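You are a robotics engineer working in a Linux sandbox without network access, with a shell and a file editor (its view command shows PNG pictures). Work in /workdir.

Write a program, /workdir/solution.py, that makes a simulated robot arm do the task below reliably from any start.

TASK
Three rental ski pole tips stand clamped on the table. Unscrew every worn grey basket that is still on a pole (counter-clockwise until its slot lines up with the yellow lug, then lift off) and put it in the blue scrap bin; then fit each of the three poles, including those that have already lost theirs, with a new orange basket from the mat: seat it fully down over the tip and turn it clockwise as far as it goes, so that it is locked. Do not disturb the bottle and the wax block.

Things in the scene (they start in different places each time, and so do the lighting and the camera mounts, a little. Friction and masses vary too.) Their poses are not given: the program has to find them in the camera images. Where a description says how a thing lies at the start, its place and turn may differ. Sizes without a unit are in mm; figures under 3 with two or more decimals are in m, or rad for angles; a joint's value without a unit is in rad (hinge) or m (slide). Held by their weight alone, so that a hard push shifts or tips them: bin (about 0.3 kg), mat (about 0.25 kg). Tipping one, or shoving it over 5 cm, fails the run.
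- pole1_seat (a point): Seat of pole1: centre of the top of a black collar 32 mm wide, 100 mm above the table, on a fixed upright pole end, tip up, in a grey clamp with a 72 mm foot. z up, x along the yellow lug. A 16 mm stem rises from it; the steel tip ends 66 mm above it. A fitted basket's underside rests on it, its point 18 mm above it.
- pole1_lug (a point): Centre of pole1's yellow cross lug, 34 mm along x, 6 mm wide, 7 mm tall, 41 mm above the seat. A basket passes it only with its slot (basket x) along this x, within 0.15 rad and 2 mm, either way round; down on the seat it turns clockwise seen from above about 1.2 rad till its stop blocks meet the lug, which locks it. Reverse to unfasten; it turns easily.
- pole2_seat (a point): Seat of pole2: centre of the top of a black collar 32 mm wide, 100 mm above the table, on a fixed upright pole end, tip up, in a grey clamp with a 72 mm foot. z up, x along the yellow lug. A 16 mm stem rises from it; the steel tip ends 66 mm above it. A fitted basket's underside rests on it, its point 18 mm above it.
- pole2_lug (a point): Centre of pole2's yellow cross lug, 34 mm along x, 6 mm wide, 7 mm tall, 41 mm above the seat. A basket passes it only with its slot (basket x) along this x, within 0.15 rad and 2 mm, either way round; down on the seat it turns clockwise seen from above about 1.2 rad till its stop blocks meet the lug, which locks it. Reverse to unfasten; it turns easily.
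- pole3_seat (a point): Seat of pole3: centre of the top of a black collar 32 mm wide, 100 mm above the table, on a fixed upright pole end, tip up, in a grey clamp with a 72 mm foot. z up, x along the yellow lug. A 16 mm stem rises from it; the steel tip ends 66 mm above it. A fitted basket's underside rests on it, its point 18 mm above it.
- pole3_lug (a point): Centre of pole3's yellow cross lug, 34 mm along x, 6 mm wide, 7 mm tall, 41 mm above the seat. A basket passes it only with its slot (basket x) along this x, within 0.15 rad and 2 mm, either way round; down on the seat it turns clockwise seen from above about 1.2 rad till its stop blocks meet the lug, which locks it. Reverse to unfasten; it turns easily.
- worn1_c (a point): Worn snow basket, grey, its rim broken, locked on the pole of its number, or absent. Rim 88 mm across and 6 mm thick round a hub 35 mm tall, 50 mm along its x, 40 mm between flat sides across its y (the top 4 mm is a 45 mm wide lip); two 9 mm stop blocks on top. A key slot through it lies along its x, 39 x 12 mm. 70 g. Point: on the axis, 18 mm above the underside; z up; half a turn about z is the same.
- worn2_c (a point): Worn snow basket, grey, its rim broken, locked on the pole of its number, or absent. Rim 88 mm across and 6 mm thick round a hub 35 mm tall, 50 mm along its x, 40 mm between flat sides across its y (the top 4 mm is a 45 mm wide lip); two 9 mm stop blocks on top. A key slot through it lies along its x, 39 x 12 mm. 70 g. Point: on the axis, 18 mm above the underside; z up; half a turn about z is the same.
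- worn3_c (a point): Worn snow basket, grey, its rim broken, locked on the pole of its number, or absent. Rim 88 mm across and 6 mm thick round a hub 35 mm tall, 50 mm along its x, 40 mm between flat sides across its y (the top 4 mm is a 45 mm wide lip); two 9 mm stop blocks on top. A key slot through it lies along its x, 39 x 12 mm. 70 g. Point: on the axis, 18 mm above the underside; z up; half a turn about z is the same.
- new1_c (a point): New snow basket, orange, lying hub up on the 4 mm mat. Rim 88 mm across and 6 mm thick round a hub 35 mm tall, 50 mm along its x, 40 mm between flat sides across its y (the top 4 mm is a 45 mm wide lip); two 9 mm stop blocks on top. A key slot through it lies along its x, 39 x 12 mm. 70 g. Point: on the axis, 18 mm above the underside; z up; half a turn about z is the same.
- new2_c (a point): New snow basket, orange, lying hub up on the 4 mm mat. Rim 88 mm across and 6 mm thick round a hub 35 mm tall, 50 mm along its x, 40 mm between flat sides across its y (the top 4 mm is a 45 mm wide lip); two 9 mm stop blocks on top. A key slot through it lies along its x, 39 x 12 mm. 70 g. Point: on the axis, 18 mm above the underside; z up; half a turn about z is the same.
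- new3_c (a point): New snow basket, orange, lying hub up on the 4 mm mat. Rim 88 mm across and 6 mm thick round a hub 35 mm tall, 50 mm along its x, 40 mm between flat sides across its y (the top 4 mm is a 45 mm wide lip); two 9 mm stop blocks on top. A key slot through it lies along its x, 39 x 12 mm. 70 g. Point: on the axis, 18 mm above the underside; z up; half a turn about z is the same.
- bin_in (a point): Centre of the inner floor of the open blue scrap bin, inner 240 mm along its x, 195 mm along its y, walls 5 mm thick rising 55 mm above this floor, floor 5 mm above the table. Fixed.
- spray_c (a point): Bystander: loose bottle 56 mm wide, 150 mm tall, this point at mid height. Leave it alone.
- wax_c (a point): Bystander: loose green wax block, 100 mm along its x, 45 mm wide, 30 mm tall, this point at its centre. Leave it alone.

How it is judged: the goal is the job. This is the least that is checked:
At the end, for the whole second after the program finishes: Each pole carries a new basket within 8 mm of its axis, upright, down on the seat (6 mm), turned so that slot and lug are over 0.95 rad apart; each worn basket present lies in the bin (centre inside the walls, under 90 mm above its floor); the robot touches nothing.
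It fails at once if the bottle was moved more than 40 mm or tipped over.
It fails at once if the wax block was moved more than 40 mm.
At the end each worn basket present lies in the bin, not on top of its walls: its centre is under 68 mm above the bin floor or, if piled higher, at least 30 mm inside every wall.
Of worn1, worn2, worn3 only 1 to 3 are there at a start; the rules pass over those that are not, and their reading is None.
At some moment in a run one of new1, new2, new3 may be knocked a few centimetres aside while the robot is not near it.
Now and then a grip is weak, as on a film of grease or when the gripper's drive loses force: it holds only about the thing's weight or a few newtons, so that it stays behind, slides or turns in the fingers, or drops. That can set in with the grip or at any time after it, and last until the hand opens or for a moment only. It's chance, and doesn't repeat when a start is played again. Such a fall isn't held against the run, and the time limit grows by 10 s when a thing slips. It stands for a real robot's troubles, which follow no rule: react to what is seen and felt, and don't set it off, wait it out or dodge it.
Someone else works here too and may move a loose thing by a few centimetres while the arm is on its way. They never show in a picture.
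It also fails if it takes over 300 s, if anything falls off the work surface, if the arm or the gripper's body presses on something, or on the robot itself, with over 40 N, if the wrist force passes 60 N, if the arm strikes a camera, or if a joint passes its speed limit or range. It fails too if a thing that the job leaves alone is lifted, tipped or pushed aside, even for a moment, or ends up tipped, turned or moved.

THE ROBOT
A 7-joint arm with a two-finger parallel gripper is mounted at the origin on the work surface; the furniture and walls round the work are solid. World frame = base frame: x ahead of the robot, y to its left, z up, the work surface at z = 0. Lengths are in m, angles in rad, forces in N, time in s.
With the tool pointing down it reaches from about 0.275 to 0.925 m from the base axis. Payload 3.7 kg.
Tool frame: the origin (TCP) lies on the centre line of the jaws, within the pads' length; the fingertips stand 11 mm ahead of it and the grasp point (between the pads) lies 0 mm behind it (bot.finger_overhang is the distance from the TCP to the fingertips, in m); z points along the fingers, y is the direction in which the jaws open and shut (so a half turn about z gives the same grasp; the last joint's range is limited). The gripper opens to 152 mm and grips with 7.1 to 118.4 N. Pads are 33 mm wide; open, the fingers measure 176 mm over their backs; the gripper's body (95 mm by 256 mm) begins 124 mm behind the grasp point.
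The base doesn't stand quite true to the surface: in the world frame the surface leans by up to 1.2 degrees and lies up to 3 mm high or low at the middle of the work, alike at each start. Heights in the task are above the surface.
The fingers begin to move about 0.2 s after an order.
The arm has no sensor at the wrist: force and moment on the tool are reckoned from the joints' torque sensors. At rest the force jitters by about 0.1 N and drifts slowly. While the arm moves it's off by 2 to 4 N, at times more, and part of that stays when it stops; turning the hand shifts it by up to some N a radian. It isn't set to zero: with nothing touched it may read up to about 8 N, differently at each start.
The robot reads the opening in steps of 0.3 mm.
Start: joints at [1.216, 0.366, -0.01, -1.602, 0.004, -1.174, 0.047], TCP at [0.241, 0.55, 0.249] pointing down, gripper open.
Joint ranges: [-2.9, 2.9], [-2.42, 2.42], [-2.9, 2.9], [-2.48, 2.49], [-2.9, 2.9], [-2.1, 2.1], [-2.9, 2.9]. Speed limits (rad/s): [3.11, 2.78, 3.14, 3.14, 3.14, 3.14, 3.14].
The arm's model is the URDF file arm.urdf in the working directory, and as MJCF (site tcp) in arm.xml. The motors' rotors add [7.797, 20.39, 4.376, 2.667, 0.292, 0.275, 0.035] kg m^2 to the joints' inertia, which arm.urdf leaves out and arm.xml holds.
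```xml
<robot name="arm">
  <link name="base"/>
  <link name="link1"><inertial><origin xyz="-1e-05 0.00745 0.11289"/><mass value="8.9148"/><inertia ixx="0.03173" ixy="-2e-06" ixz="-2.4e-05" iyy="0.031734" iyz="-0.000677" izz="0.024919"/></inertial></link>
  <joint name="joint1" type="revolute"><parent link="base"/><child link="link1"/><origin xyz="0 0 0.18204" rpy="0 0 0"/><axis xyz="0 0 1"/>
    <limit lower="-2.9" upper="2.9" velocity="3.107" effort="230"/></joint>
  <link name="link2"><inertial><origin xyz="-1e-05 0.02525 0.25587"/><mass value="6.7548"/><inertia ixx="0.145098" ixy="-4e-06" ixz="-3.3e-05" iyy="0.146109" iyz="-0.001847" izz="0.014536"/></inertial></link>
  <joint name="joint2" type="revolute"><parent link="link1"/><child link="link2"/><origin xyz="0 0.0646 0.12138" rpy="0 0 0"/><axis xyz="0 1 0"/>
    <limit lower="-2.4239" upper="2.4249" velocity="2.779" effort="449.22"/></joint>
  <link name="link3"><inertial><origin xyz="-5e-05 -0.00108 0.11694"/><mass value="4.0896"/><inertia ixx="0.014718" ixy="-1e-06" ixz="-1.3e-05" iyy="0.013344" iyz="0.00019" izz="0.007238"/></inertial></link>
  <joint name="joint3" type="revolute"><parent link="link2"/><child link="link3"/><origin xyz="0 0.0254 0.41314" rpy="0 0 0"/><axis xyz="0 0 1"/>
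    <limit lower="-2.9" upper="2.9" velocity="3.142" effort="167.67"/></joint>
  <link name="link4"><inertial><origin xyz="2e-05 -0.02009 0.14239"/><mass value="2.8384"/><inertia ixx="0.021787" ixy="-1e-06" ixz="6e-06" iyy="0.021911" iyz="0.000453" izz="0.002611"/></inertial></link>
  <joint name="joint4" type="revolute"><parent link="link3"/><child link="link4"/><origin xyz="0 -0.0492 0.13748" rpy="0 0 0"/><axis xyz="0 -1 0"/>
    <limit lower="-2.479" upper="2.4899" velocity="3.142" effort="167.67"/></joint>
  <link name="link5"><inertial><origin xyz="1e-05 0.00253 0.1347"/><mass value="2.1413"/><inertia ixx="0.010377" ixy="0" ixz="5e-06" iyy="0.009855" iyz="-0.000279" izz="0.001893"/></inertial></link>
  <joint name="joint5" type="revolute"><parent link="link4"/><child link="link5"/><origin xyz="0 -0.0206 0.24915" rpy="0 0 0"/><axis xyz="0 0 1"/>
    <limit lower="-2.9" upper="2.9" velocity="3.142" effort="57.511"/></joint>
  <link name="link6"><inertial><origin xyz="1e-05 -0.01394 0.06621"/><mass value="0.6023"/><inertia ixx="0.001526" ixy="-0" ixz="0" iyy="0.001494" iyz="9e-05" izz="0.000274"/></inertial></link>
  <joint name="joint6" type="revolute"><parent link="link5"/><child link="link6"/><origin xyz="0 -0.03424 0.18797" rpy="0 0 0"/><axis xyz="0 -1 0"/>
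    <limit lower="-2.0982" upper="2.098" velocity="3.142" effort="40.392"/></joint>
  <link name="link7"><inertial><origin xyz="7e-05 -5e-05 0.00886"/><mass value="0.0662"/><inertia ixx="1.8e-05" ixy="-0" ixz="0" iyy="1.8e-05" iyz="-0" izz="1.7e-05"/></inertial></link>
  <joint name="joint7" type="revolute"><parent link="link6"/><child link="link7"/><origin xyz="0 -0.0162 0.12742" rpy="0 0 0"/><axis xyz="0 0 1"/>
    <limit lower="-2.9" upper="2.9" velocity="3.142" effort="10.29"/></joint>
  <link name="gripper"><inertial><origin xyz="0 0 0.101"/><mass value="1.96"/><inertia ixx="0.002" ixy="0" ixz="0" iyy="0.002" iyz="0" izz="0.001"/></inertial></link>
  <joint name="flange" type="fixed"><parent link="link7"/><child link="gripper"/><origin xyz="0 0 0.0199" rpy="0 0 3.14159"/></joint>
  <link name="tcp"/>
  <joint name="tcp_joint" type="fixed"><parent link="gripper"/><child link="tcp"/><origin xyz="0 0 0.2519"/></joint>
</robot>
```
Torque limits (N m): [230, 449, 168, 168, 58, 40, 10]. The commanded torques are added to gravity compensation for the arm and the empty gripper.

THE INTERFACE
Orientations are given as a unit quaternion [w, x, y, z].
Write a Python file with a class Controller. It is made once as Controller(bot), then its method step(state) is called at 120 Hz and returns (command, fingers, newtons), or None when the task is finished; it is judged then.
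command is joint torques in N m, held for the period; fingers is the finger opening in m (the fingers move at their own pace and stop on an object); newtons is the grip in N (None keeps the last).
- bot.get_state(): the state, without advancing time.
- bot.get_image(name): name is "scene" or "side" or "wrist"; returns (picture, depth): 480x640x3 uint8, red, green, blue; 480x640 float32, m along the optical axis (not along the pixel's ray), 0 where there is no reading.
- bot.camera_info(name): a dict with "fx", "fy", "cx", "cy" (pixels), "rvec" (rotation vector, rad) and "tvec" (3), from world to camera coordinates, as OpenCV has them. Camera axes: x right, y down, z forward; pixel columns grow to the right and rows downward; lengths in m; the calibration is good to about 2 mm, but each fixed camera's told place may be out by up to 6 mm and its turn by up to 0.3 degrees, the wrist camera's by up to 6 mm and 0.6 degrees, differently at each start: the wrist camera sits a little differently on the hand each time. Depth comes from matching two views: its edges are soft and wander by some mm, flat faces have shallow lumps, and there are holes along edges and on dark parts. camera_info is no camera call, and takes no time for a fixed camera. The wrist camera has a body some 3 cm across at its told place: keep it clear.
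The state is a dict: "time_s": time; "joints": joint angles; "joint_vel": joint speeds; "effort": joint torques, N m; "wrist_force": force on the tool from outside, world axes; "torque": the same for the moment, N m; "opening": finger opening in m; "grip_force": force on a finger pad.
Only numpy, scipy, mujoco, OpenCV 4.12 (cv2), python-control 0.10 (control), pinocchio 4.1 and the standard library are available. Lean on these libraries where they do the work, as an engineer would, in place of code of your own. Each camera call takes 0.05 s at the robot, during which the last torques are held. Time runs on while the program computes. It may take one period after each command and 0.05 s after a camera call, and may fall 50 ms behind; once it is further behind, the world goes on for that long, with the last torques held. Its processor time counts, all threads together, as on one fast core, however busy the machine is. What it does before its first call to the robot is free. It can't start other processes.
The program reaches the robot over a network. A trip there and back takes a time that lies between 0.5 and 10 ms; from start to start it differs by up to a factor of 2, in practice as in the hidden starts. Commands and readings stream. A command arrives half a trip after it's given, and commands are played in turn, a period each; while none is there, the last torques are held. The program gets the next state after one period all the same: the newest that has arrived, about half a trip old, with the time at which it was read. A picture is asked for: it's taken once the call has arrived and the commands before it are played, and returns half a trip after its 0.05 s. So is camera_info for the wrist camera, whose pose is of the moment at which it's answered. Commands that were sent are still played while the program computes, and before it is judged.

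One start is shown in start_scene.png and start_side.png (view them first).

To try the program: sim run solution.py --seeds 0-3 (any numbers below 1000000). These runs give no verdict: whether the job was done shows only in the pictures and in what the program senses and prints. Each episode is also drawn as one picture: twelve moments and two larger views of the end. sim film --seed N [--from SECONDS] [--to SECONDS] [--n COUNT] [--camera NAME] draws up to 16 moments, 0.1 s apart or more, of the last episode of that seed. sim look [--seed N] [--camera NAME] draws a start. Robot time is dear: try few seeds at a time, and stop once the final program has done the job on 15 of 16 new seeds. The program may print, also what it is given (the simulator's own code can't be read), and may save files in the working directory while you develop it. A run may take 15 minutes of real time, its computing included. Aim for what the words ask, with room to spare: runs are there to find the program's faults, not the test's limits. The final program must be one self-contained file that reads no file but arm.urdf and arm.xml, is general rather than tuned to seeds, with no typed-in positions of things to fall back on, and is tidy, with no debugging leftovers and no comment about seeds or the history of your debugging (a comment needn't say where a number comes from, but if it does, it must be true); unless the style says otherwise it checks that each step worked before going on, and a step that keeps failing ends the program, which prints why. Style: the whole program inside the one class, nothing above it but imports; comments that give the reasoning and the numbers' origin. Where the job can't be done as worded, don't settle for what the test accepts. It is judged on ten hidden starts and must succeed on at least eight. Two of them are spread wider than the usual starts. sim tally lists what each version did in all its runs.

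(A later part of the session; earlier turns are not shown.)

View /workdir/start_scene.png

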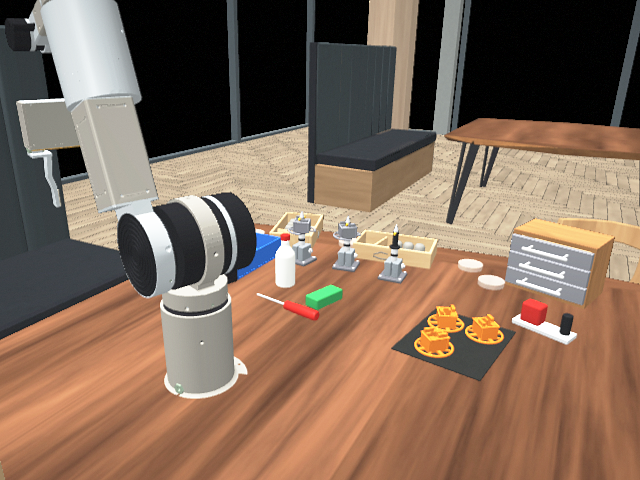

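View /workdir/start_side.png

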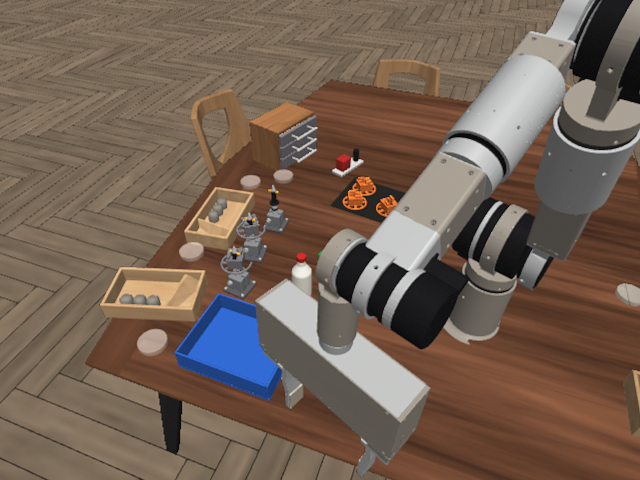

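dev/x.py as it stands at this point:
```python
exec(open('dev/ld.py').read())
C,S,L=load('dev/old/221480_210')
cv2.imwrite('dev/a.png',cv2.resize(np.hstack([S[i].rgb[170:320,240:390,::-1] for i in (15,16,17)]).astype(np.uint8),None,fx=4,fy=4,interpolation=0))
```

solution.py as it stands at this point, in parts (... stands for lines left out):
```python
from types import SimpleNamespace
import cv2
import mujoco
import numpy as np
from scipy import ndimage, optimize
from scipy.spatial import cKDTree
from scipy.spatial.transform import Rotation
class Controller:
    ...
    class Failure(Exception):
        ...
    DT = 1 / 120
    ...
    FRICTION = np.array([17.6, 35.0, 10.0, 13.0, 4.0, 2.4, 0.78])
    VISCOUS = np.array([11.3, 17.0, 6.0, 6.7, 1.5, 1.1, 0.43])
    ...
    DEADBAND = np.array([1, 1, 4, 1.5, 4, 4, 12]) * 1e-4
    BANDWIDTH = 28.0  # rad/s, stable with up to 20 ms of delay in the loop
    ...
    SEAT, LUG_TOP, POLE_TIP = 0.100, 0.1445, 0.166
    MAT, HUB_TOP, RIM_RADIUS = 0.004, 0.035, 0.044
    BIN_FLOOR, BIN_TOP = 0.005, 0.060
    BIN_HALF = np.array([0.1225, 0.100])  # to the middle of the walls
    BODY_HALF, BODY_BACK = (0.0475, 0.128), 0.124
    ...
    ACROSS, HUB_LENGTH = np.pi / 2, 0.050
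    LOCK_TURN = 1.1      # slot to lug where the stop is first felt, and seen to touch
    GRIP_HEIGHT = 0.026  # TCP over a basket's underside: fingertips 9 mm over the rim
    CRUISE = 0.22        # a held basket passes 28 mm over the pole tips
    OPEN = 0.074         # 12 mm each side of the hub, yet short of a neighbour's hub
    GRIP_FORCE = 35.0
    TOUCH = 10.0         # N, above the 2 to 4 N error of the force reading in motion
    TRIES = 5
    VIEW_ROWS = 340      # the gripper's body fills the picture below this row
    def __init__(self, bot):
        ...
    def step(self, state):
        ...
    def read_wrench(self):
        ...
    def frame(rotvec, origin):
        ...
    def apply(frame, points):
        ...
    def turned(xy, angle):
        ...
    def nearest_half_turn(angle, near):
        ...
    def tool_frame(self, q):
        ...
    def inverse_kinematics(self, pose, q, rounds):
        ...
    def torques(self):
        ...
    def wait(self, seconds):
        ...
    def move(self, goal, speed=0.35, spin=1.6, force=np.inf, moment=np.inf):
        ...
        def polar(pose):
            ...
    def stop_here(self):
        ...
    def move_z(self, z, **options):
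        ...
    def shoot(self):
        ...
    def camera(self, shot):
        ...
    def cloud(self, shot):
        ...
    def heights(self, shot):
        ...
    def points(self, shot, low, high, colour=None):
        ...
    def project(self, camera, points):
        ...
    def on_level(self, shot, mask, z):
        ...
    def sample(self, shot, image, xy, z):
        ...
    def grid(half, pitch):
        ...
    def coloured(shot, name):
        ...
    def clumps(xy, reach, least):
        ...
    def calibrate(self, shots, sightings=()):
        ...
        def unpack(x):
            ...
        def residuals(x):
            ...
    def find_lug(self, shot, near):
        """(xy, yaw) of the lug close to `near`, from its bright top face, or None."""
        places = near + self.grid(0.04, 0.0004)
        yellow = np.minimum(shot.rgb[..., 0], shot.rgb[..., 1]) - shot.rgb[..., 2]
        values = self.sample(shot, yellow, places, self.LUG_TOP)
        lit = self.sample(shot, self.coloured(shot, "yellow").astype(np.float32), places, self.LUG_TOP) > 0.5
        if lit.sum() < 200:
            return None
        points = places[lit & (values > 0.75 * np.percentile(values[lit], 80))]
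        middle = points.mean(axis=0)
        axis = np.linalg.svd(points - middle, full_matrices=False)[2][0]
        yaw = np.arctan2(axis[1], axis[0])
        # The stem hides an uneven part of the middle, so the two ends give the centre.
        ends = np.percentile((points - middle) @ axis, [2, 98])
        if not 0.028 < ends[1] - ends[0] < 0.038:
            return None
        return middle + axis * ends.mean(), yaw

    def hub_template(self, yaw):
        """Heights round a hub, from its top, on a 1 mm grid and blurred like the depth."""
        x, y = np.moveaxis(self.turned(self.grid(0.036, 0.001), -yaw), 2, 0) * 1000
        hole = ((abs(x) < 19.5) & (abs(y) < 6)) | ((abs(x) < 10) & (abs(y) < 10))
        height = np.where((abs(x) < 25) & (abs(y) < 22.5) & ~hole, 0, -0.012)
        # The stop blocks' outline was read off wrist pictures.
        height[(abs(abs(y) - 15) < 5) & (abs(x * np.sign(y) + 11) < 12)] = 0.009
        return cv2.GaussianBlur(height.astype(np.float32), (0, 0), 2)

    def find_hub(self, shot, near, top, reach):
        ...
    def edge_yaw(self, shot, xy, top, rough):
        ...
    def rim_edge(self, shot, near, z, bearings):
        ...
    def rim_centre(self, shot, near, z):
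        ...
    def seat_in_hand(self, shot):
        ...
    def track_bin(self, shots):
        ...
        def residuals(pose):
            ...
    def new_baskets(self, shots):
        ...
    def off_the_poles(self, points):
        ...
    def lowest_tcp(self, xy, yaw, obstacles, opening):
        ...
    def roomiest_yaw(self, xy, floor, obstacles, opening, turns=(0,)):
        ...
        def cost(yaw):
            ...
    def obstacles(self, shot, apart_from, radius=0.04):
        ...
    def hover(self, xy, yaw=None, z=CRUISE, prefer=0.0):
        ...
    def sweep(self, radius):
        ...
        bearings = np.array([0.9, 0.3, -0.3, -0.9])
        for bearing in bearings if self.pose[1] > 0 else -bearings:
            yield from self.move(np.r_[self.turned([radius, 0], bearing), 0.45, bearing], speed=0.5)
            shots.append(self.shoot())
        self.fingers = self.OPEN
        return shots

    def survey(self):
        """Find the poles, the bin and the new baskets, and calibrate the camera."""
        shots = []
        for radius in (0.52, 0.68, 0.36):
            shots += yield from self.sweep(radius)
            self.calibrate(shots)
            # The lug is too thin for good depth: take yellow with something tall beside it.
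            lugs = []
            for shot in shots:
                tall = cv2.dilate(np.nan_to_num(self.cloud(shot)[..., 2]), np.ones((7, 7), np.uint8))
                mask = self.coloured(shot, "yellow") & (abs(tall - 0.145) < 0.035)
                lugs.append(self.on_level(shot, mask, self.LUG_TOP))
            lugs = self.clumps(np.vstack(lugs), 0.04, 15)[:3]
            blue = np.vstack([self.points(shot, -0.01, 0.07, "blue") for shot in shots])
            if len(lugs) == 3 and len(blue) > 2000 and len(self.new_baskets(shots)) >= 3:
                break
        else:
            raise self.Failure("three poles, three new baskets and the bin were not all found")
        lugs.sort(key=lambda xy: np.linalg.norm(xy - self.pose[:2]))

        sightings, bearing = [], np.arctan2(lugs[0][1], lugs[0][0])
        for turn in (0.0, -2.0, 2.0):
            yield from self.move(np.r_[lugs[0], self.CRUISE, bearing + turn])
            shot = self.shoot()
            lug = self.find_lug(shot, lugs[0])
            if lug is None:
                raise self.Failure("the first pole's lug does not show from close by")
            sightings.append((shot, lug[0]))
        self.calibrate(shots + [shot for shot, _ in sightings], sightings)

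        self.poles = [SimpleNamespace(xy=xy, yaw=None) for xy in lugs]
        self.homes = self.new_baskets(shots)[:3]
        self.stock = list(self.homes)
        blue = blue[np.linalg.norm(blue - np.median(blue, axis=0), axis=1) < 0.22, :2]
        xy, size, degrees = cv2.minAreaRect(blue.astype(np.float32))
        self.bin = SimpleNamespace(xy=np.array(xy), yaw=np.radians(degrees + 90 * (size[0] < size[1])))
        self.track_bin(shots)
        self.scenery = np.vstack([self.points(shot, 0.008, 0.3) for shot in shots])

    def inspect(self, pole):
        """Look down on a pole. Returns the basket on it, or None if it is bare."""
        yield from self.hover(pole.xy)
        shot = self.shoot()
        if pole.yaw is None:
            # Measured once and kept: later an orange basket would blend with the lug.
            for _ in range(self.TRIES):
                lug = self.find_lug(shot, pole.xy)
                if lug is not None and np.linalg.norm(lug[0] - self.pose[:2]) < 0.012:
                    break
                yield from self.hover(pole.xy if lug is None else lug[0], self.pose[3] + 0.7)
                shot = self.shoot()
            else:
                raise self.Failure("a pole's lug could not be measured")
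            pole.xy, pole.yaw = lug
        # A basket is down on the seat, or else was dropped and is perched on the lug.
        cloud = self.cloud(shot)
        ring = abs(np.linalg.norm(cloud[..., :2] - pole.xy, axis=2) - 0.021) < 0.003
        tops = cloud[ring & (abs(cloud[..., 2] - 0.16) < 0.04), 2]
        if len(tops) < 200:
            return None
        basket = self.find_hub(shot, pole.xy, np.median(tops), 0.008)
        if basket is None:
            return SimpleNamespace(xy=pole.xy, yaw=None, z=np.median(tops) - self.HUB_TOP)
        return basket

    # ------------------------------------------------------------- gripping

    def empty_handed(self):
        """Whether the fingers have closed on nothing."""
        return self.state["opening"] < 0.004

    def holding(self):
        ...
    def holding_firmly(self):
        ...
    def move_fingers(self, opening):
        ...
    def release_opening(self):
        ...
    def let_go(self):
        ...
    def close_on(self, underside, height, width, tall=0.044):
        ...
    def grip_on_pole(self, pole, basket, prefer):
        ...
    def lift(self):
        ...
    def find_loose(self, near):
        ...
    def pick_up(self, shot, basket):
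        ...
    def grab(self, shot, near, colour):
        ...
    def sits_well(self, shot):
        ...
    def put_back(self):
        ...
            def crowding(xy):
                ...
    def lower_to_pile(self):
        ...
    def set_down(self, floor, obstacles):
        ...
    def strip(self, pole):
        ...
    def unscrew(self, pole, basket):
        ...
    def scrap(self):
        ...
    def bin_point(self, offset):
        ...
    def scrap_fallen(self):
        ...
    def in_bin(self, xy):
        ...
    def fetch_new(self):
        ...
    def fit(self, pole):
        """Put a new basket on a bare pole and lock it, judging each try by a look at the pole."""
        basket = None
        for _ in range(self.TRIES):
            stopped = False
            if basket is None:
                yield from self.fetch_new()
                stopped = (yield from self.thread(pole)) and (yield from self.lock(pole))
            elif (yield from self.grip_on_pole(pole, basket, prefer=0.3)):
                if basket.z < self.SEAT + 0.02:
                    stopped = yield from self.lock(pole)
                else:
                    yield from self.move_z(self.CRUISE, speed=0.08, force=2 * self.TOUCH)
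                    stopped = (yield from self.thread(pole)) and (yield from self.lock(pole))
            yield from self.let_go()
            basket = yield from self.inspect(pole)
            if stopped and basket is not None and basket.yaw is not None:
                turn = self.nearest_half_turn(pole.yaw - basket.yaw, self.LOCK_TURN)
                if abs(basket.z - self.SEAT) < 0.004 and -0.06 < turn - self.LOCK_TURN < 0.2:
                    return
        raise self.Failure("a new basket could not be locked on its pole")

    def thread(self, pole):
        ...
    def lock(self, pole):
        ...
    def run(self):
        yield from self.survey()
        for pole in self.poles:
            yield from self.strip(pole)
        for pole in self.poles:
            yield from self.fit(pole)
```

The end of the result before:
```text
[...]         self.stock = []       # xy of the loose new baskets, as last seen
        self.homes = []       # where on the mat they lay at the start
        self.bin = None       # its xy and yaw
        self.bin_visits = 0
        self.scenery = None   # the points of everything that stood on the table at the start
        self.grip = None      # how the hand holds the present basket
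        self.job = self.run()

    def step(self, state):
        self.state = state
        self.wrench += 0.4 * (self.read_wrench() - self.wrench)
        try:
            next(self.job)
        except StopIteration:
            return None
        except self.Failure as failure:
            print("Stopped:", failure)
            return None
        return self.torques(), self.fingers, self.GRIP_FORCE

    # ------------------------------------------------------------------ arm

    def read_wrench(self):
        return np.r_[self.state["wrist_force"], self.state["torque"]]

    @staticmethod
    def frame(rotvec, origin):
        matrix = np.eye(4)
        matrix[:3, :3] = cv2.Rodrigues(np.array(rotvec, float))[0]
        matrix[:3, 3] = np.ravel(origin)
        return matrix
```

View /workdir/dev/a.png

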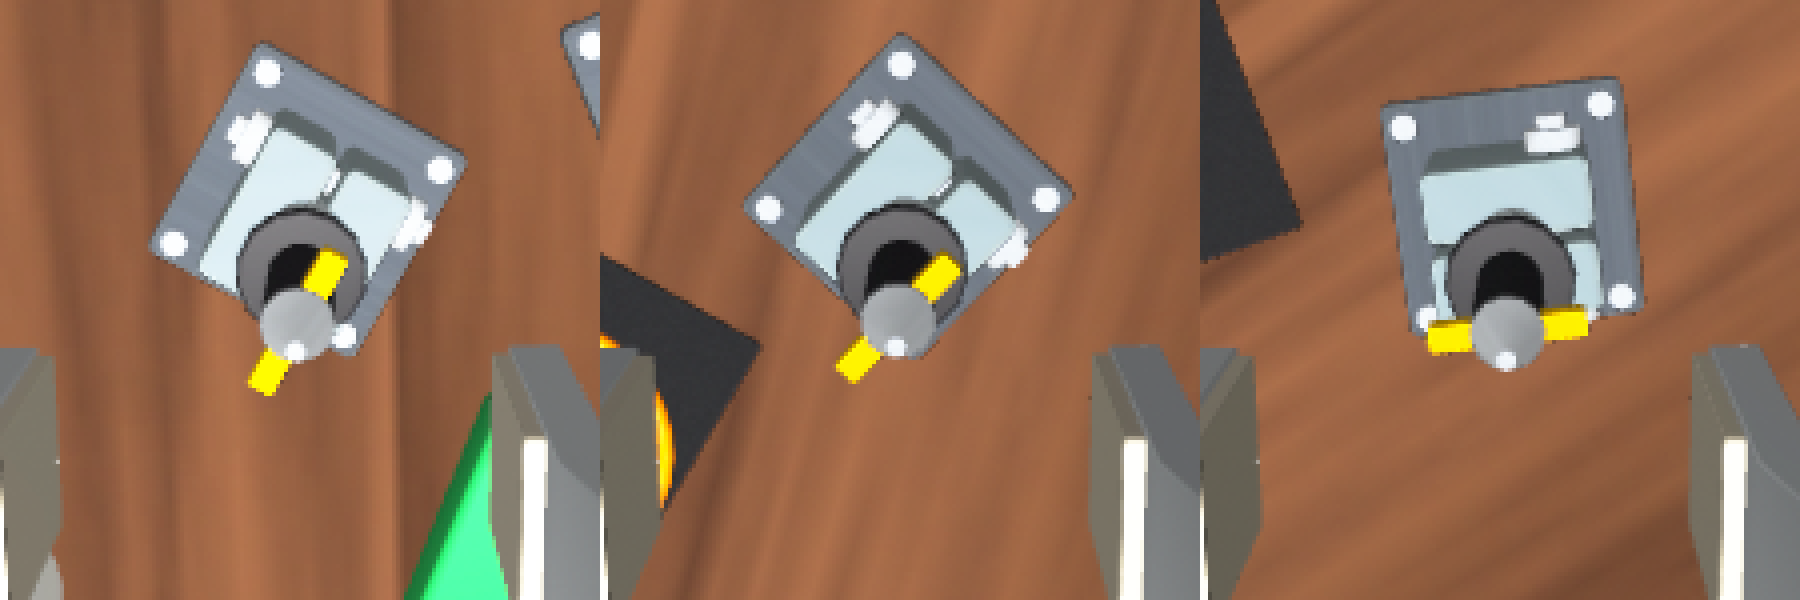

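```bash
cd /workdir; python - <<'E'
exec(open('dev/ed.py').read())
rep("places = near + self.grid(0.04, 0.0004)","places = near + self.grid(0.032, 0.0004)")
rep("""        lit = self.sample(shot, self.coloured(shot, "yellow").astype(np.float32), places, self.LUG_TOP) > 0.5
""","""        mask = self.coloured(shot, "yellow").astype(np.float32)
        lit = self.sample(shot, mask, places, self.LUG_TOP) > 0.5
""")
between("        axis = np.linalg.svd(","    def hub_template",'''        along, across = np.linalg.svd(points - middle, full_matrices=False)[2]
        # The stem hides an uneven part of the middle, so the two ends give the centre.
        ends = np.percentile((points - middle) @ along, [2, 98])
        # Anything but a 34 by 6 mm bar means that a brightly lit orange basket has got mixed in.
        if not 0.028 < ends[1] - ends[0] < 0.036 or np.ptp((points - middle) @ across) > 0.009:
            return None
        return middle + along * ends.mean(), np.arctan2(along[1], along[0])

''')
between("        sightings, bearing = []","        self.calibrate(shots + [shot",'''        sightings, bearing = [], np.arctan2(lugs[0][1], lugs[0][0])
        for turn in (0.0, -2.0, 2.0):  # about a third of a turn apart
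            shot, xy, _ = yield from self.sight_lug(lugs[0], bearing + turn)
            sightings.append((shot, xy))
''')
rep("    def survey(self):",'''    def sight_lug(self, near, yaw):
        """Measure a lug from above, trying other hand yaws if need be. Returns (shot, xy, yaw)."""
        for nudge in (0, 0.3, -0.3, 0.6, -0.6):
            yield from self.move(np.r_[near, self.CRUISE, yaw + nudge])
            shot = self.shoot()
            lug = self.find_lug(shot, near)
            if lug is not None:
                return shot, *lug
        raise self.Failure("a pole's lug could not be measured")

    def survey(self):''')
between("        shot = self.shoot()\n        if pole.yaw is None:","        # A basket is down on the seat",'''        if pole.yaw is None:
            # Measured once and kept: later an orange basket would blend with the lug.
            shot, pole.xy, pole.yaw = yield from self.sight_lug(pole.xy, self.pose[3])
        else:
            shot = self.shoot()
''')
between("        tops = cloud[ring &","    # ------------------------------------------------------------- gripping",'''        hub = ring & (abs(cloud[..., 2] - 0.16) < 0.04)
        if hub.sum() < 200:
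            return None
        top = np.median(cloud[hub, 2])
        basket = (self.find_hub(shot, pole.xy, top, 0.008)
                  or SimpleNamespace(yaw=None, z=top - self.HUB_TOP))
        basket.new = self.coloured(shot, "orange")[hub].mean() > 0.5
        return basket

''')
rep("""            if stopped and basket is not None and basket.yaw is not None:
""","""            if basket is not None and not basket.new:
                # A worn one has fallen onto this pole since it was stripped.
                yield from self.strip(pole)
                basket = None
            elif stopped and basket is not None and basket.yaw is not None:
""")
rep("""< 0.2:
                    return
""","""< 0.2:
                    print(f"New basket seated and locked, {turn:.2f} rad from the lug.")
                    return
""")
rep("""            yield from self.fit(pole)
""","""            yield from self.fit(pole)
        print("Done: worn baskets scrapped, three new ones locked.")
""")
save()
E
cat > dev/x.py <<'E'
exec(open('dev/ld.py').read())
import glob
for n in glob.glob('dev/old/*.pkl'):
    C,S,L=load(n[:-4]); o=[]
    for l in open(n[:-4]+'.txt'):
        if 'find_lug' in l:
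            s=S[int(l.split()[1][1:])]; xy=(np.linalg.inv(C.table)@s.tool)[:2,3]; r=C.find_lug(s,xy); o.append(None if r is None else round(1e3*np.linalg.norm(r[0]-xy),1))
    print(n,[x and float(x) for x in o])
E
python dev/x.py; sed -n '395,$p' solution.py; awk 'length>110' solution.py
```

```text
dev/old/221049_574.pkl [6.9, 7.0, 7.1, 7.0, 4.9, 4.1]
dev/old/221480_210.pkl [3.5, 3.4, 3.5, 3.6, 4.0, 4.8, 4.9]
dev/old/220829_656.pkl [2.5, 2.5, 2.5, 2.5, 4.1, 2.5]
dev/old/221049_412.pkl [1.0, 0.9, 1.0, 1.0, 1.6, 1.6]
dev/old/221480_925.pkl [6.9, 7.0, 7.1, 7.0, 4.9, 4.2]
        misfit, yaw, (column, row), template = best
        # The misfit is 2 to 4 mm on a basket and about 8 mm on a bare pole.
        misfit = np.sqrt(misfit / mask.sum())
        if misfit > 0.005:
            return None
        offset = (relief[row:row + 73, column:column + 73] - template)[(template > -0.001) & (mask > 0)]
        xy, top = places[row + 36, column + 36], top + np.median(offset)
        return SimpleNamespace(xy=xy, z=top - self.HUB_TOP, yaw=self.edge_yaw(shot, xy, top, yaw))

    def edge_yaw(self, shot, xy, top, rough):
        """Sharpen a hub's yaw by the edges on its top, which all run along or across the slot."""
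        offsets = self.grid(0.032, 0.0004)
        picture = self.sample(shot, shot.rgb.sum(axis=2), xy + offsets, top)
        slope = (ndimage.gaussian_filter(picture, 2, order=(0, 1))
                 + 1j * ndimage.gaussian_filter(picture, 2, order=(1, 0)))
        slope = slope[abs(np.linalg.norm(offsets, axis=2) - 0.024) < 0.006]
        skew = (np.angle(slope) - rough + np.pi / 4) % (np.pi / 2) - np.pi / 4
        weight, correction = np.abs(slope) ** 2 + 1e-9, 0.0
        for _ in range(4):
            correction = np.average(skew, weights=weight * np.exp(-((skew - correction) / 0.15) ** 2))
        return rough + correction

    def rim_edge(self, shot, near, z, bearings):
        """Points on the outer edge of the orange rim of a basket whose underside is at z."""
        radii = np.arange(0.038, 0.051, 0.0002)
        spokes = np.c_[np.cos(bearings), np.sin(bearings)]
        orange = np.maximum(shot.rgb[..., 0] - 2.5 * shot.rgb[..., 2], 0)
        values = self.sample(shot, orange, near + spokes[:, None] * radii[:, None], z + 0.003)
        slope = ndimage.gaussian_filter1d(values, 2, axis=1, order=1)
        clear = slope.min(axis=1) < -3
        return (near + spokes * radii[slope.argmin(axis=1), None])[clear]

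    def rim_centre(self, shot, near, z):
        """A new basket's centre from its rim, which is sharper than the depth, or None."""
        for _ in range(2):
            edge = self.rim_edge(shot, near, z, np.linspace(0, 2 * np.pi, 120, endpoint=False))
            if len(edge) < 50:
                return None
            fit = optimize.least_squares(lambda c: np.linalg.norm(edge - c[:2], axis=1) - c[2],
                                         np.r_[near, self.RIM_RADIUS], loss="cauchy", f_scale=0.0004)
            near = fit.x[:2]
        return near if np.mean(np.abs(fit.fun) < 0.001) > 0.55 else None

    def seat_in_hand(self, shot):
        """Where the held new basket sits, as (shift, sag, pitch), or None if it cannot be made out.

        The pads fix its yaw and its place between them. It can still shift
        along the hand's x, sag below where it was gripped, and pitch.
        """
        tool = np.linalg.inv(self.table) @ shot.tool
        xy, yaw = tool[:2, 3], self.pose[3]
        ahead = self.turned([1, 0], yaw)
        top = tool[2, 3] - self.grip.height + self.HUB_TOP
        offsets = self.grid(0.036, 0.001)
        x, y = np.moveaxis(self.turned(offsets, -yaw), 2, 0)
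        template, heights = self.hub_template(yaw - self.ACROSS), self.heights(shot)
        strips = [(abs(x - side) < 0.005) & (abs(y) < 0.016) & (template > -0.002)
                  for side in (0.016, -0.016)]
        shift = sag = pitch = 0.0
        for _ in range(3):
            middle = xy + shift * ahead
            relief = self.sample(shot, heights, middle + offsets, top - sag) - template
            front, rear = (np.median(relief[strip]) for strip in strips)
            sag, pitch = top - (front + rear) / 2, (front - rear) / 0.032
            if abs(sag) > 0.02:
                return None
            # Only the front of the rim shows between the fingers.
            level = top - sag - self.HUB_TOP + pitch * self.RIM_RADIUS
            bearings = np.linspace(-0.7, 0.7, 30)
            edge = self.rim_edge(shot, middle, level, yaw + bearings)
            if len(edge) < 15:
                return None
            excess = np.median(np.linalg.norm(edge - middle, axis=1)) - self.RIM_RADIUS
            shift += excess / np.cos(bearings).mean()
        return shift, sag, pitch

    def track_bin(self, shots):
        """Move the bin's known pose onto the walls in sight; it may have been shifted."""
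        walls = []
        for shot in shots:
            cloud = self.cloud(shot)
            walls.append(cloud[self.coloured(shot, "blue") & (abs(cloud[..., 2] - 0.05) < 0.02), :2])
        walls = np.vstack(walls)
        walls = walls[np.linalg.norm(walls - self.bin.xy, axis=1) < 0.23]
        walls = walls[::len(walls) // 600 + 1]
        known = np.r_[self.bin.xy, self.bin.yaw]

        def residuals(pose):
            outside = np.abs(self.turned(walls - pose[:2], -pose[2])) - self.BIN_HALF
            return np.r_[outside.max(axis=1), (pose - known) * [1, 1, 0.1]]

        # Bounded, or a single wall in sight could be taken for the opposite one.
        slack = np.array([0.07, 0.07, 0.5])
        pose = optimize.least_squares(residuals, known, loss="soft_l1", f_scale=0.003,
                                      bounds=(known - slack, known + slack)).x
        self.bin = SimpleNamespace(xy=pose[:2], yaw=pose[2])

    def new_baskets(self, shots):
        """xy of the loose new baskets; those on poles are too high to count."""
        tops = np.vstack([self.points(shot, 0.025, 0.09, "orange") for shot in shots])
        return self.clumps(tops[:, :2], 0.045, 60)

    def off_the_poles(self, points):
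        """The points that are not of a pole or its clamp, which is as grey as a worn basket."""
        axes = cKDTree([pole.xy for pole in self.poles])
        return points[axes.query(points[:, :2])[0] > 0.042]

    def lowest_tcp(self, xy, yaw, obstacles, opening):
        """How low the TCP can go there before the body or a finger meets something."""
        x, y = np.abs(self.turned(obstacles[:, :2] - xy, -yaw)).T
        # Something about 150 mm tall may be the bottle, which someone may yet move.
        margin = np.where(abs(obstacles[:, 2] - 0.15) < 0.005, 0.045, 0.012)
        body = (x < self.BODY_HALF[0] + margin) & (y < self.BODY_HALF[1] + margin)
        # Fingers are 33 mm wide and 12 mm thick, and end 11 mm ahead of the TCP.
        fingers = (x < 0.02) & (y > opening / 2) & (y < opening / 2 + 0.016)
        return max(obstacles[body, 2].max(initial=0) + 0.008 - self.BODY_BACK,
                   obstacles[fingers, 2].max(initial=0) + 0.013)

    def roomiest_yaw(self, xy, floor, obstacles, opening, turns=(0,)):
        """The hand yaw that gets closest to `floor` at all the `turns` from it; of equals the nearest."""
        def cost(yaw):
            lowest = max(self.lowest_tcp(xy, yaw + turn, obstacles, opening) for turn in turns)
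            return max(floor, lowest), abs(yaw - self.pose[3])

        return min(np.arctan2(xy[1], xy[0]) + np.arange(-8, 9) * np.pi / 12, key=cost)

    def obstacles(self, shot, apart_from, radius=0.04):
        """Points to keep the hand off, seen from the cruising height, but for those at `apart_from`."""
        # Low things may have been moved since the survey; tall ones may be out of this picture.
        points = np.vstack([self.points(shot, 0.012, 0.18)[::3], self.scenery[self.scenery[:, 2] > 0.1]])
        # Above its lug a pole is a thin cone that the depth smears out, so its tip stands for it.
        for pole in self.poles:
            cone = (np.linalg.norm(points[:, :2] - pole.xy, axis=1) < 0.05) & (points[:, 2] > self.LUG_TOP)
            points = np.vstack([points[~cone], np.r_[pole.xy, self.POLE_TIP]])
        return points[np.linalg.norm(points[:, :2] - apart_from, axis=1) > radius]

    # ------------------------------------------------------- finding things

    def hover(self, xy, yaw=None, z=CRUISE, prefer=0.0):
        """Travel to a place, at a yaw (or its half turn) that suits joint 7's range."""
        bearing = np.arctan2(xy[1], xy[0])
        if yaw is None:
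            yaw = bearing + np.clip(self.pose[3] - np.arctan2(self.pose[1], self.pose[0]), -1.6, 1.6)
        else:
            yaw = self.nearest_half_turn(yaw, bearing + prefer)
        yield from self.move(np.r_[xy, z, yaw])

    def sweep(self, radius):
        """Overlapping pictures from high up, on an arc over the table."""
        self.fingers, shots = 0.152, []
        bearings = np.array([0.9, 0.3, -0.3, -0.9])
        for bearing in bearings if self.pose[1] > 0 else -bearings:
            yield from self.move(np.r_[self.turned([radius, 0], bearing), 0.45, bearing], speed=0.5)
            shots.append(self.shoot())
        self.fingers = self.OPEN
        return shots

    def sight_lug(self, near, yaw):
        """Measure a lug from above, trying other hand yaws if need be. Returns (shot, xy, yaw)."""
        for nudge in (0, 0.3, -0.3, 0.6, -0.6):
            yield from self.move(np.r_[near, self.CRUISE, yaw + nudge])
            shot = self.shoot()
            lug = self.find_lug(shot, near)
            if lug is not None:
                return shot, *lug
        raise self.Failure("a pole's lug could not be measured")

    def survey(self):
        """Find the poles, the bin and the new baskets, and calibrate the camera."""
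        shots = []
        for radius in (0.52, 0.68, 0.36):
            shots += yield from self.sweep(radius)
            self.calibrate(shots)
            # The lug is too thin for good depth: take yellow with something tall beside it.
            lugs = []
            for shot in shots:
                tall = cv2.dilate(np.nan_to_num(self.cloud(shot)[..., 2]), np.ones((7, 7), np.uint8))
                mask = self.coloured(shot, "yellow") & (abs(tall - 0.145) < 0.035)
                lugs.append(self.on_level(shot, mask, self.LUG_TOP))
            lugs = self.clumps(np.vstack(lugs), 0.04, 15)[:3]
            blue = np.vstack([self.points(shot, -0.01, 0.07, "blue") for shot in shots])
            if len(lugs) == 3 and len(blue) > 2000 and len(self.new_baskets(shots)) >= 3:
                break
        else:
            raise self.Failure("three poles, three new baskets and the bin were not all found")
        lugs.sort(key=lambda xy: np.linalg.norm(xy - self.pose[:2]))

        sightings, bearing = [], np.arctan2(lugs[0][1], lugs[0][0])
        for turn in (0.0, -2.0, 2.0):  # about a third of a turn apart
            shot, xy, _ = yield from self.sight_lug(lugs[0], bearing + turn)
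            sightings.append((shot, xy))
        self.calibrate(shots + [shot for shot, _ in sightings], sightings)

        self.poles = [SimpleNamespace(xy=xy, yaw=None) for xy in lugs]
        self.homes = self.new_baskets(shots)[:3]
        self.stock = list(self.homes)
        blue = blue[np.linalg.norm(blue - np.median(blue, axis=0), axis=1) < 0.22, :2]
        xy, size, degrees = cv2.minAreaRect(blue.astype(np.float32))
        self.bin = SimpleNamespace(xy=np.array(xy), yaw=np.radians(degrees + 90 * (size[0] < size[1])))
        self.track_bin(shots)
        self.scenery = np.vstack([self.points(shot, 0.008, 0.3) for shot in shots])

    def inspect(self, pole):
        """Look down on a pole. Returns the basket on it, or None if it is bare."""
        yield from self.hover(pole.xy)
        if pole.yaw is None:
            # Measured once and kept: later an orange basket would blend with the lug.
            shot, pole.xy, pole.yaw = yield from self.sight_lug(pole.xy, self.pose[3])
        else:
            shot = self.shoot()
        # A basket is down on the seat, or else was dropped and is perched on the lug.
        cloud = self.cloud(shot)
        ring = abs(np.linalg.norm(cloud[..., :2] - pole.xy, axis=2) - 0.021) < 0.003
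        hub = ring & (abs(cloud[..., 2] - 0.16) < 0.04)
        if hub.sum() < 200:
            return None
        top = np.median(cloud[hub, 2])
        basket = (self.find_hub(shot, pole.xy, top, 0.008)
                  or SimpleNamespace(yaw=None, z=top - self.HUB_TOP))
        basket.new = self.coloured(shot, "orange")[hub].mean() > 0.5
        return basket

    # ------------------------------------------------------------- gripping

    def empty_handed(self):
        """Whether the fingers have closed on nothing."""
        return self.state["opening"] < 0.004

    def holding(self):
        """Whether the basket is between the pads the way it was gripped."""
        return abs(self.state["opening"] - self.grip.width) < 0.003

    def holding_firmly(self):
        return self.holding() and self.state["grip_force"] > 0.6 * self.GRIP_FORCE

    def move_fingers(self, opening):
        """Order the fingers to an opening and wait until they have come to rest."""
        self.fingers = opening
        yield from self.wait(0.35)
        for _ in range(20):
            before = self.state["opening"]
            yield from self.wait(0.1)
            if abs(self.state["opening"] - before) < 0.0005:
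                break

    def release_opening(self):
        return max(self.OPEN, self.state["opening"] + 0.02)

    def let_go(self):
        """Open the hand and rise to the cruising height."""
        if self.fingers == 0:
            yield from self.move_fingers(self.release_opening())
        if self.pose[2] < self.CRUISE - 0.001:
            yield from self.move_z(self.CRUISE, speed=0.2)
        self.fingers = self.OPEN

    def close_on(self, underside, height, width, tall=0.044):
        """Lower the hand round the basket under it and close. True if the grip is sound.

        `height` is the TCP's over the underside; a `width` of None accepts any.
        """
        self.grip = SimpleNamespace(height=height, width=width, square=width is not None)
        # Quickly till the fingertips are 10 mm over it, then slowly enough to stop at a touch.
        above = underside + tall + 0.021
        if self.pose[2] > above + 0.01:
            if not (yield from self.move_z(above, speed=0.15, force=2 * self.TOUCH)):
                return False
        if not (yield from self.move_z(underside + height, speed=0.025, force=self.TOUCH)):
            return False
        yield from self.move_fingers(0.0)
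        if width is None:
            self.grip.width = max(self.state["opening"], 0.008)
        return self.holding_firmly()

    def grip_on_pole(self, pole, basket, prefer):
        """Grip the basket on a pole; `prefer` leaves joint 7 room for the turn that follows."""
        # One perched askew on the lug has no yaw to go by, and is taken as it comes.
        yaw, width = (pole.yaw, None) if basket.yaw is None else (basket.yaw, self.HUB_LENGTH)
        yield from self.hover(pole.xy, yaw + self.ACROSS, prefer=prefer)
        return (yield from self.close_on(basket.z, self.GRIP_HEIGHT, width))

    def lift(self):
        """Raise a loose basket just gripped. If it stays behind or is caught, let go and return False."""
        if (yield from self.move_z(self.CRUISE, speed=0.15, force=2 * self.TOUCH)):
            return True
        yield from self.let_go()
        return False

    def find_loose(self, near):
        """Look down on a place for an upright basket. Returns the picture, and the basket or None."""
        yield from self.hover(near)
        shot = self.shoot()
        return shot, self.find_hub(shot, near, self.MAT + self.HUB_TOP, 0.025)

    def pick_up(self, shot, basket):
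        """Pick up an upright new basket seen in the shot. True if it is in the hand."""
        # Down at the table the gripper's body is as low as the pole tips and the bottle's cap.
        # A higher grip may clear them, as long as 8 mm of the hub is left between the pads.
        yaw = basket.yaw + self.ACROSS
        lowest = self.lowest_tcp(basket.xy, yaw, self.obstacles(shot, basket.xy), self.OPEN)
        height = max(self.GRIP_HEIGHT, lowest - basket.z)
        if height > 0.038:
            return (yield from self.grab(shot, basket.xy, "orange"))

        # A last look from close by, both for precision and in case it has been moved.
        yield from self.hover(basket.xy, yaw)
        yield from self.move_z(basket.z + 0.07, speed=0.2, force=2 * self.TOUCH)
        shot = self.shoot()
        basket = self.find_hub(shot, basket.xy, basket.z + self.HUB_TOP, 0.012)
        if basket is not None:
            yaw = self.nearest_half_turn(basket.yaw + self.ACROSS, self.pose[3])
            xy = self.rim_centre(shot, basket.xy, basket.z)
            if abs(yaw - self.pose[3]) < 0.2:
                yield from self.move(np.r_[basket.xy if xy is None else xy, self.pose[2], yaw])
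                if (yield from self.close_on(basket.z, height, self.HUB_LENGTH)):
                    return (yield from self.lift())
        yield from self.let_go()
        return False

    def grab(self, shot, near, colour):
        """Take hold of a basket however it lies, at whatever yaw has room: good only for carrying."""
        cloud = self.cloud(shot)
        outline = cloud[self.coloured(shot, colour) & (abs(cloud[..., 2] - 0.055) < 0.04)
                        & (np.linalg.norm(cloud[..., :2] - near, axis=2) < 0.055)]
        outline = self.off_the_poles(outline)
        if len(outline) < 100:
            return False
        obstacles, options = self.obstacles(shot, near, 0.05), []
        for yaw in np.arange(12) * np.pi / 12:
            low, high = np.percentile(self.turned(outline[:, :2], -yaw), [1, 99], axis=0)
            xy, opening = self.turned((low + high) / 2, yaw), high[1] - low[1] + 0.02
            options.append((max(0.028, self.lowest_tcp(xy, yaw, obstacles, opening)), opening, yaw, xy))
        z, self.fingers, yaw, xy = min(options, key=lambda option: option[:2])
        yield from self.hover(xy, yaw)
        if (yield from self.close_on(0.0, z, None, tall=max(outline[:, 2].max(), z))):
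            return (yield from self.lift())
        yield from self.let_go()
        return False

    def sits_well(self, shot):
        """Whether the new basket is square in the hand; notes how far it has shifted."""
        if not (self.grip.square and self.holding()):
            return False
        seat = self.seat_in_hand(shot)
        if seat is None:
            return False
        self.grip.shift, self.grip.sag, pitch = seat
        return abs(self.grip.shift) < 0.006 and abs(self.grip.sag) < 0.005 and abs(pitch) < 0.08

    def put_back(self):
        """Set a badly held new basket on a free place of the mat, to be gripped afresh."""
        if self.empty_handed():
            self.stock = []  # it fell, so the table has to be searched anew
        else:
            shot = self.shoot()
            others = self.stock + self.new_baskets([shot])

            def crowding(xy):
                room = min([0.095] + [np.linalg.norm(xy - other) for other in others])
                return -room, np.linalg.norm(xy - self.pose[:2])

            xy = min(self.homes, key=crowding)
            # Turned so that there is room for the hand both now and a quarter turn round.
            obstacles, floor = self.obstacles(shot, xy), self.MAT + self.grip.height
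            yaw = self.roomiest_yaw(xy, floor, obstacles, self.release_opening(), (0, self.ACROSS))
            yield from self.move(np.r_[xy, self.CRUISE, yaw])
            yield from self.lower_to_pile()
            yield from self.set_down(floor, obstacles)
            self.stock.insert(0, xy)
        yield from self.let_go()

    def lower_to_pile(self):
        """Lower the held basket quickly to 100 mm, just over a basket standing on its edge."""
        yield from self.move_z(0.1 + self.grip.height, speed=0.15, force=2 * self.TOUCH)

    def set_down(self, floor, obstacles):
        """Lower the TCP slowly to `floor`, or as far as there is room, or till the basket touches."""
        lowest = self.lowest_tcp(self.pose[:2], self.pose[3], obstacles, self.release_opening())
        yield from self.move_z(max(floor + 0.001, lowest), speed=0.025, force=self.TOUCH)

    # --------------------------------------------------------- worn baskets

    def strip(self, pole):
        """Take the worn basket, if there is one, off a pole and into the bin."""
        handled = False
        for _ in range(self.TRIES):
            basket = yield from self.inspect(pole)
            if basket is None:
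                if handled:
                    yield from self.scrap_fallen()
                return
            handled = True
            if (yield from self.unscrew(pole, basket)):
                if (yield from self.scrap()):
                    return
            else:
                yield from self.let_go()
        raise self.Failure("a worn basket will not come off its pole")

    def unscrew(self, pole, basket):
        """Turn the slot onto the lug and lift. True if the basket is in the hand, clear of the pole."""
        if not (yield from self.grip_on_pole(pole, basket, prefer=-0.6)):
            return False
        if basket.z < self.SEAT + 0.02:
            yaw = self.nearest_half_turn(pole.yaw + self.ACROSS, self.pose[3] + self.LOCK_TURN / 2)
            turned = yield from self.move(np.r_[self.pose[:3], yaw], spin=1.0, force=25, moment=1.0)
            if not (turned and self.holding_firmly()):
                return False
            # Slowly till the lug is in the slot: a basket not lined up meets it at once.
            if not (yield from self.move_z(self.pose[2] + 0.012, speed=0.02, force=1.5 * self.TOUCH)):
                return False
        lifted = yield from self.move_z(self.CRUISE, speed=0.08, force=2 * self.TOUCH)
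        return lifted and self.holding()

    def scrap(self):
        """Lay the held basket in the bin. False if it fell on the way."""
        opening = self.release_opening()
        # Three places where rims stay 15 mm off the walls and do not overlap; a wide grip needs the middle.
        places = [(-0.055, -0.038), (0.055, -0.038), (0, 0.038)] if opening == self.OPEN else [(0, 0)]
        floor = self.BIN_FLOOR + self.grip.height
        for _ in range(self.TRIES):
            place = places[self.bin_visits % len(places)]
            self.bin_visits += 1
            yield from self.hover(self.bin_point(place))
            shot = self.shoot()
            self.track_bin([shot])
            xy = self.bin_point(place)
            obstacles = self.obstacles(shot, xy)
            yaw = self.roomiest_yaw(xy, floor, obstacles, opening)
            yield from self.move(np.r_[xy, self.CRUISE, yaw])
            # Another look from just over the walls, in case the bin was moved meanwhile.
            yield from self.lower_to_pile()
            self.track_bin([self.shoot()])
            yield from self.move(np.r_[self.bin_point(place), self.pose[2], yaw])
            yield from self.set_down(floor, obstacles)
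            # Below the top of the walls it can only end up inside.
            inside = self.pose[2] - self.grip.height < self.BIN_TOP - 0.006
            if self.empty_handed() or inside:
                placed = not self.empty_handed()
                yield from self.let_go()
                return placed
            yield from self.move_z(self.CRUISE, speed=0.2)
        raise self.Failure("a worn basket cannot be lowered into the bin")

    def bin_point(self, offset):
        return self.bin.xy + self.turned(offset, self.bin.yaw)

    def scrap_fallen(self):
        """Find a worn basket that fell from the hand and, unless it fell into the bin, take it there."""
        start = cKDTree(self.scenery)
        for _ in range(self.TRIES):
            shots = yield from self.sweep(0.52)
            self.track_bin(shots)
            # It is the grey, outside the bin, that was not there at the start.
            grey = np.vstack([self.points(shot, 0.015, 0.12, "grey") for shot in shots])
            grey = self.off_the_poles(grey[start.query(grey, distance_upper_bound=0.006)[0] > 0.006])
            strays = [xy for xy in self.clumps(grey[:, :2], 0.06, 100) if not self.in_bin(xy)]
            if not strays:
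                return
            yield from self.hover(strays[0])
            if (yield from self.grab(self.shoot(), strays[0], "grey")) and (yield from self.scrap()):
                return
        raise self.Failure("a fallen worn basket could not be picked up")

    def in_bin(self, xy):
        return np.all(np.abs(self.turned(xy - self.bin.xy, -self.bin.yaw)) < self.BIN_HALF - 0.025)

    # ---------------------------------------------------------- new baskets

    def fetch_new(self):
        """Get a new basket into the hand."""
        for _ in range(2 * self.TRIES):
            if not self.stock:
                self.stock = self.new_baskets((yield from self.sweep(0.52)))
                if not self.stock:
                    raise self.Failure("no loose new basket is in sight")
                # A stray comes first: fitting the pole beside it could roof it over.
                self.stock.sort(key=lambda xy: -min(np.linalg.norm(xy - home) for home in self.homes))
            near = self.stock.pop(0)
            shot, basket = yield from self.find_loose(near)
            if basket is None:
                # It may have been knocked aside.
                seen = [xy for xy in self.new_baskets([shot]) if np.linalg.norm(xy - near) < 0.12]
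                if not seen:
                    continue
                near = min(seen, key=lambda xy: np.linalg.norm(xy - near))
                shot, basket = yield from self.find_loose(near)
            if basket is None or not (yield from self.pick_up(shot, basket)):
                self.stock.append(near)
            elif self.sits_well(self.shoot()):
                return
            else:
                yield from self.put_back()
        raise self.Failure("no new basket lies upright where it can be picked up")

    def fit(self, pole):
        """Put a new basket on a bare pole and lock it, judging each try by a look at the pole."""
        basket = None
        for _ in range(self.TRIES):
            stopped = False
            if basket is None:
                yield from self.fetch_new()
                stopped = (yield from self.thread(pole)) and (yield from self.lock(pole))
            elif (yield from self.grip_on_pole(pole, basket, prefer=0.3)):
                if basket.z < self.SEAT + 0.02:
                    stopped = yield from self.lock(pole)
                else:
                    yield from self.move_z(self.CRUISE, speed=0.08, force=2 * self.TOUCH)
                    stopped = (yield from self.thread(pole)) and (yield from self.lock(pole))
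            yield from self.let_go()
            basket = yield from self.inspect(pole)
            if basket is not None and not basket.new:
                # A worn one has fallen onto this pole since it was stripped.
                yield from self.strip(pole)
                basket = None
            elif stopped and basket is not None and basket.yaw is not None:
                turn = self.nearest_half_turn(pole.yaw - basket.yaw, self.LOCK_TURN)
                if abs(basket.z - self.SEAT) < 0.004 and -0.06 < turn - self.LOCK_TURN < 0.2:
                    print(f"New basket seated and locked, {turn:.2f} rad from the lug.")
                    return
        raise self.Failure("a new basket could not be locked on its pole")

    def thread(self, pole):
        """Lower the held basket over the lug. True once it is on the seat."""
        yield from self.hover(pole.xy, pole.yaw + self.ACROSS, prefer=0.6)
        for _ in range(2):
            if not self.sits_well(self.shoot()):
                break
            xy = pole.xy - self.turned([self.grip.shift, 0], self.pose[3])
            lift = self.grip.height + self.grip.sag
            yield from self.move(np.r_[xy, self.POLE_TIP + 0.005 + lift, self.pose[3]], speed=0.1,
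                                 force=2 * self.TOUCH)
            # The last stretch is at a creep and aimed past the seat, so that a light touch ends it.
            if (yield from self.move_z(self.SEAT + 0.004 + lift, speed=0.022, force=self.TOUCH)):
                yield from self.move_z(self.SEAT - 0.004 + lift, speed=0.007, force=self.TOUCH)
            if self.pose[2] - lift < self.SEAT + 0.005:
                yield from self.move_z(self.pose[2] + 0.0006)
                return self.holding()
            yield from self.move_z(self.CRUISE, speed=0.06)
        yield from self.put_back()
        return False

    def lock(self, pole):
        """Turn the seated basket clockwise about the pole. True if the stop was felt."""
        open_yaw = self.nearest_half_turn(pole.yaw + self.ACROSS, self.pose[3] + self.LOCK_TURN / 2)
        nearly = open_yaw - self.LOCK_TURN + 0.06
        if self.pose[3] > nearly:
            if not (yield from self.move(np.r_[self.pose[:3], nearly], spin=1.0, force=25, moment=1.0)):
                return False
        # 0.4 N m is well above the reading's wander of 0.15, and the grip still holds it.
        arrived = yield from self.move(np.r_[self.pose[:3], nearly - 0.3], spin=0.25, force=25, moment=0.4)
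        return not arrived and self.holding()

    def run(self):
        yield from self.survey()
        for pole in self.poles:
            yield from self.strip(pole)
        for pole in self.poles:
            yield from self.fit(pole)
        print("Done: worn baskets scrapped, three new ones locked.")
            misfit, _, corner, _ = cv2.minMaxLoc(cv2.matchTemplate(clipped, template, cv2.TM_SQDIFF, mask=mask))
```

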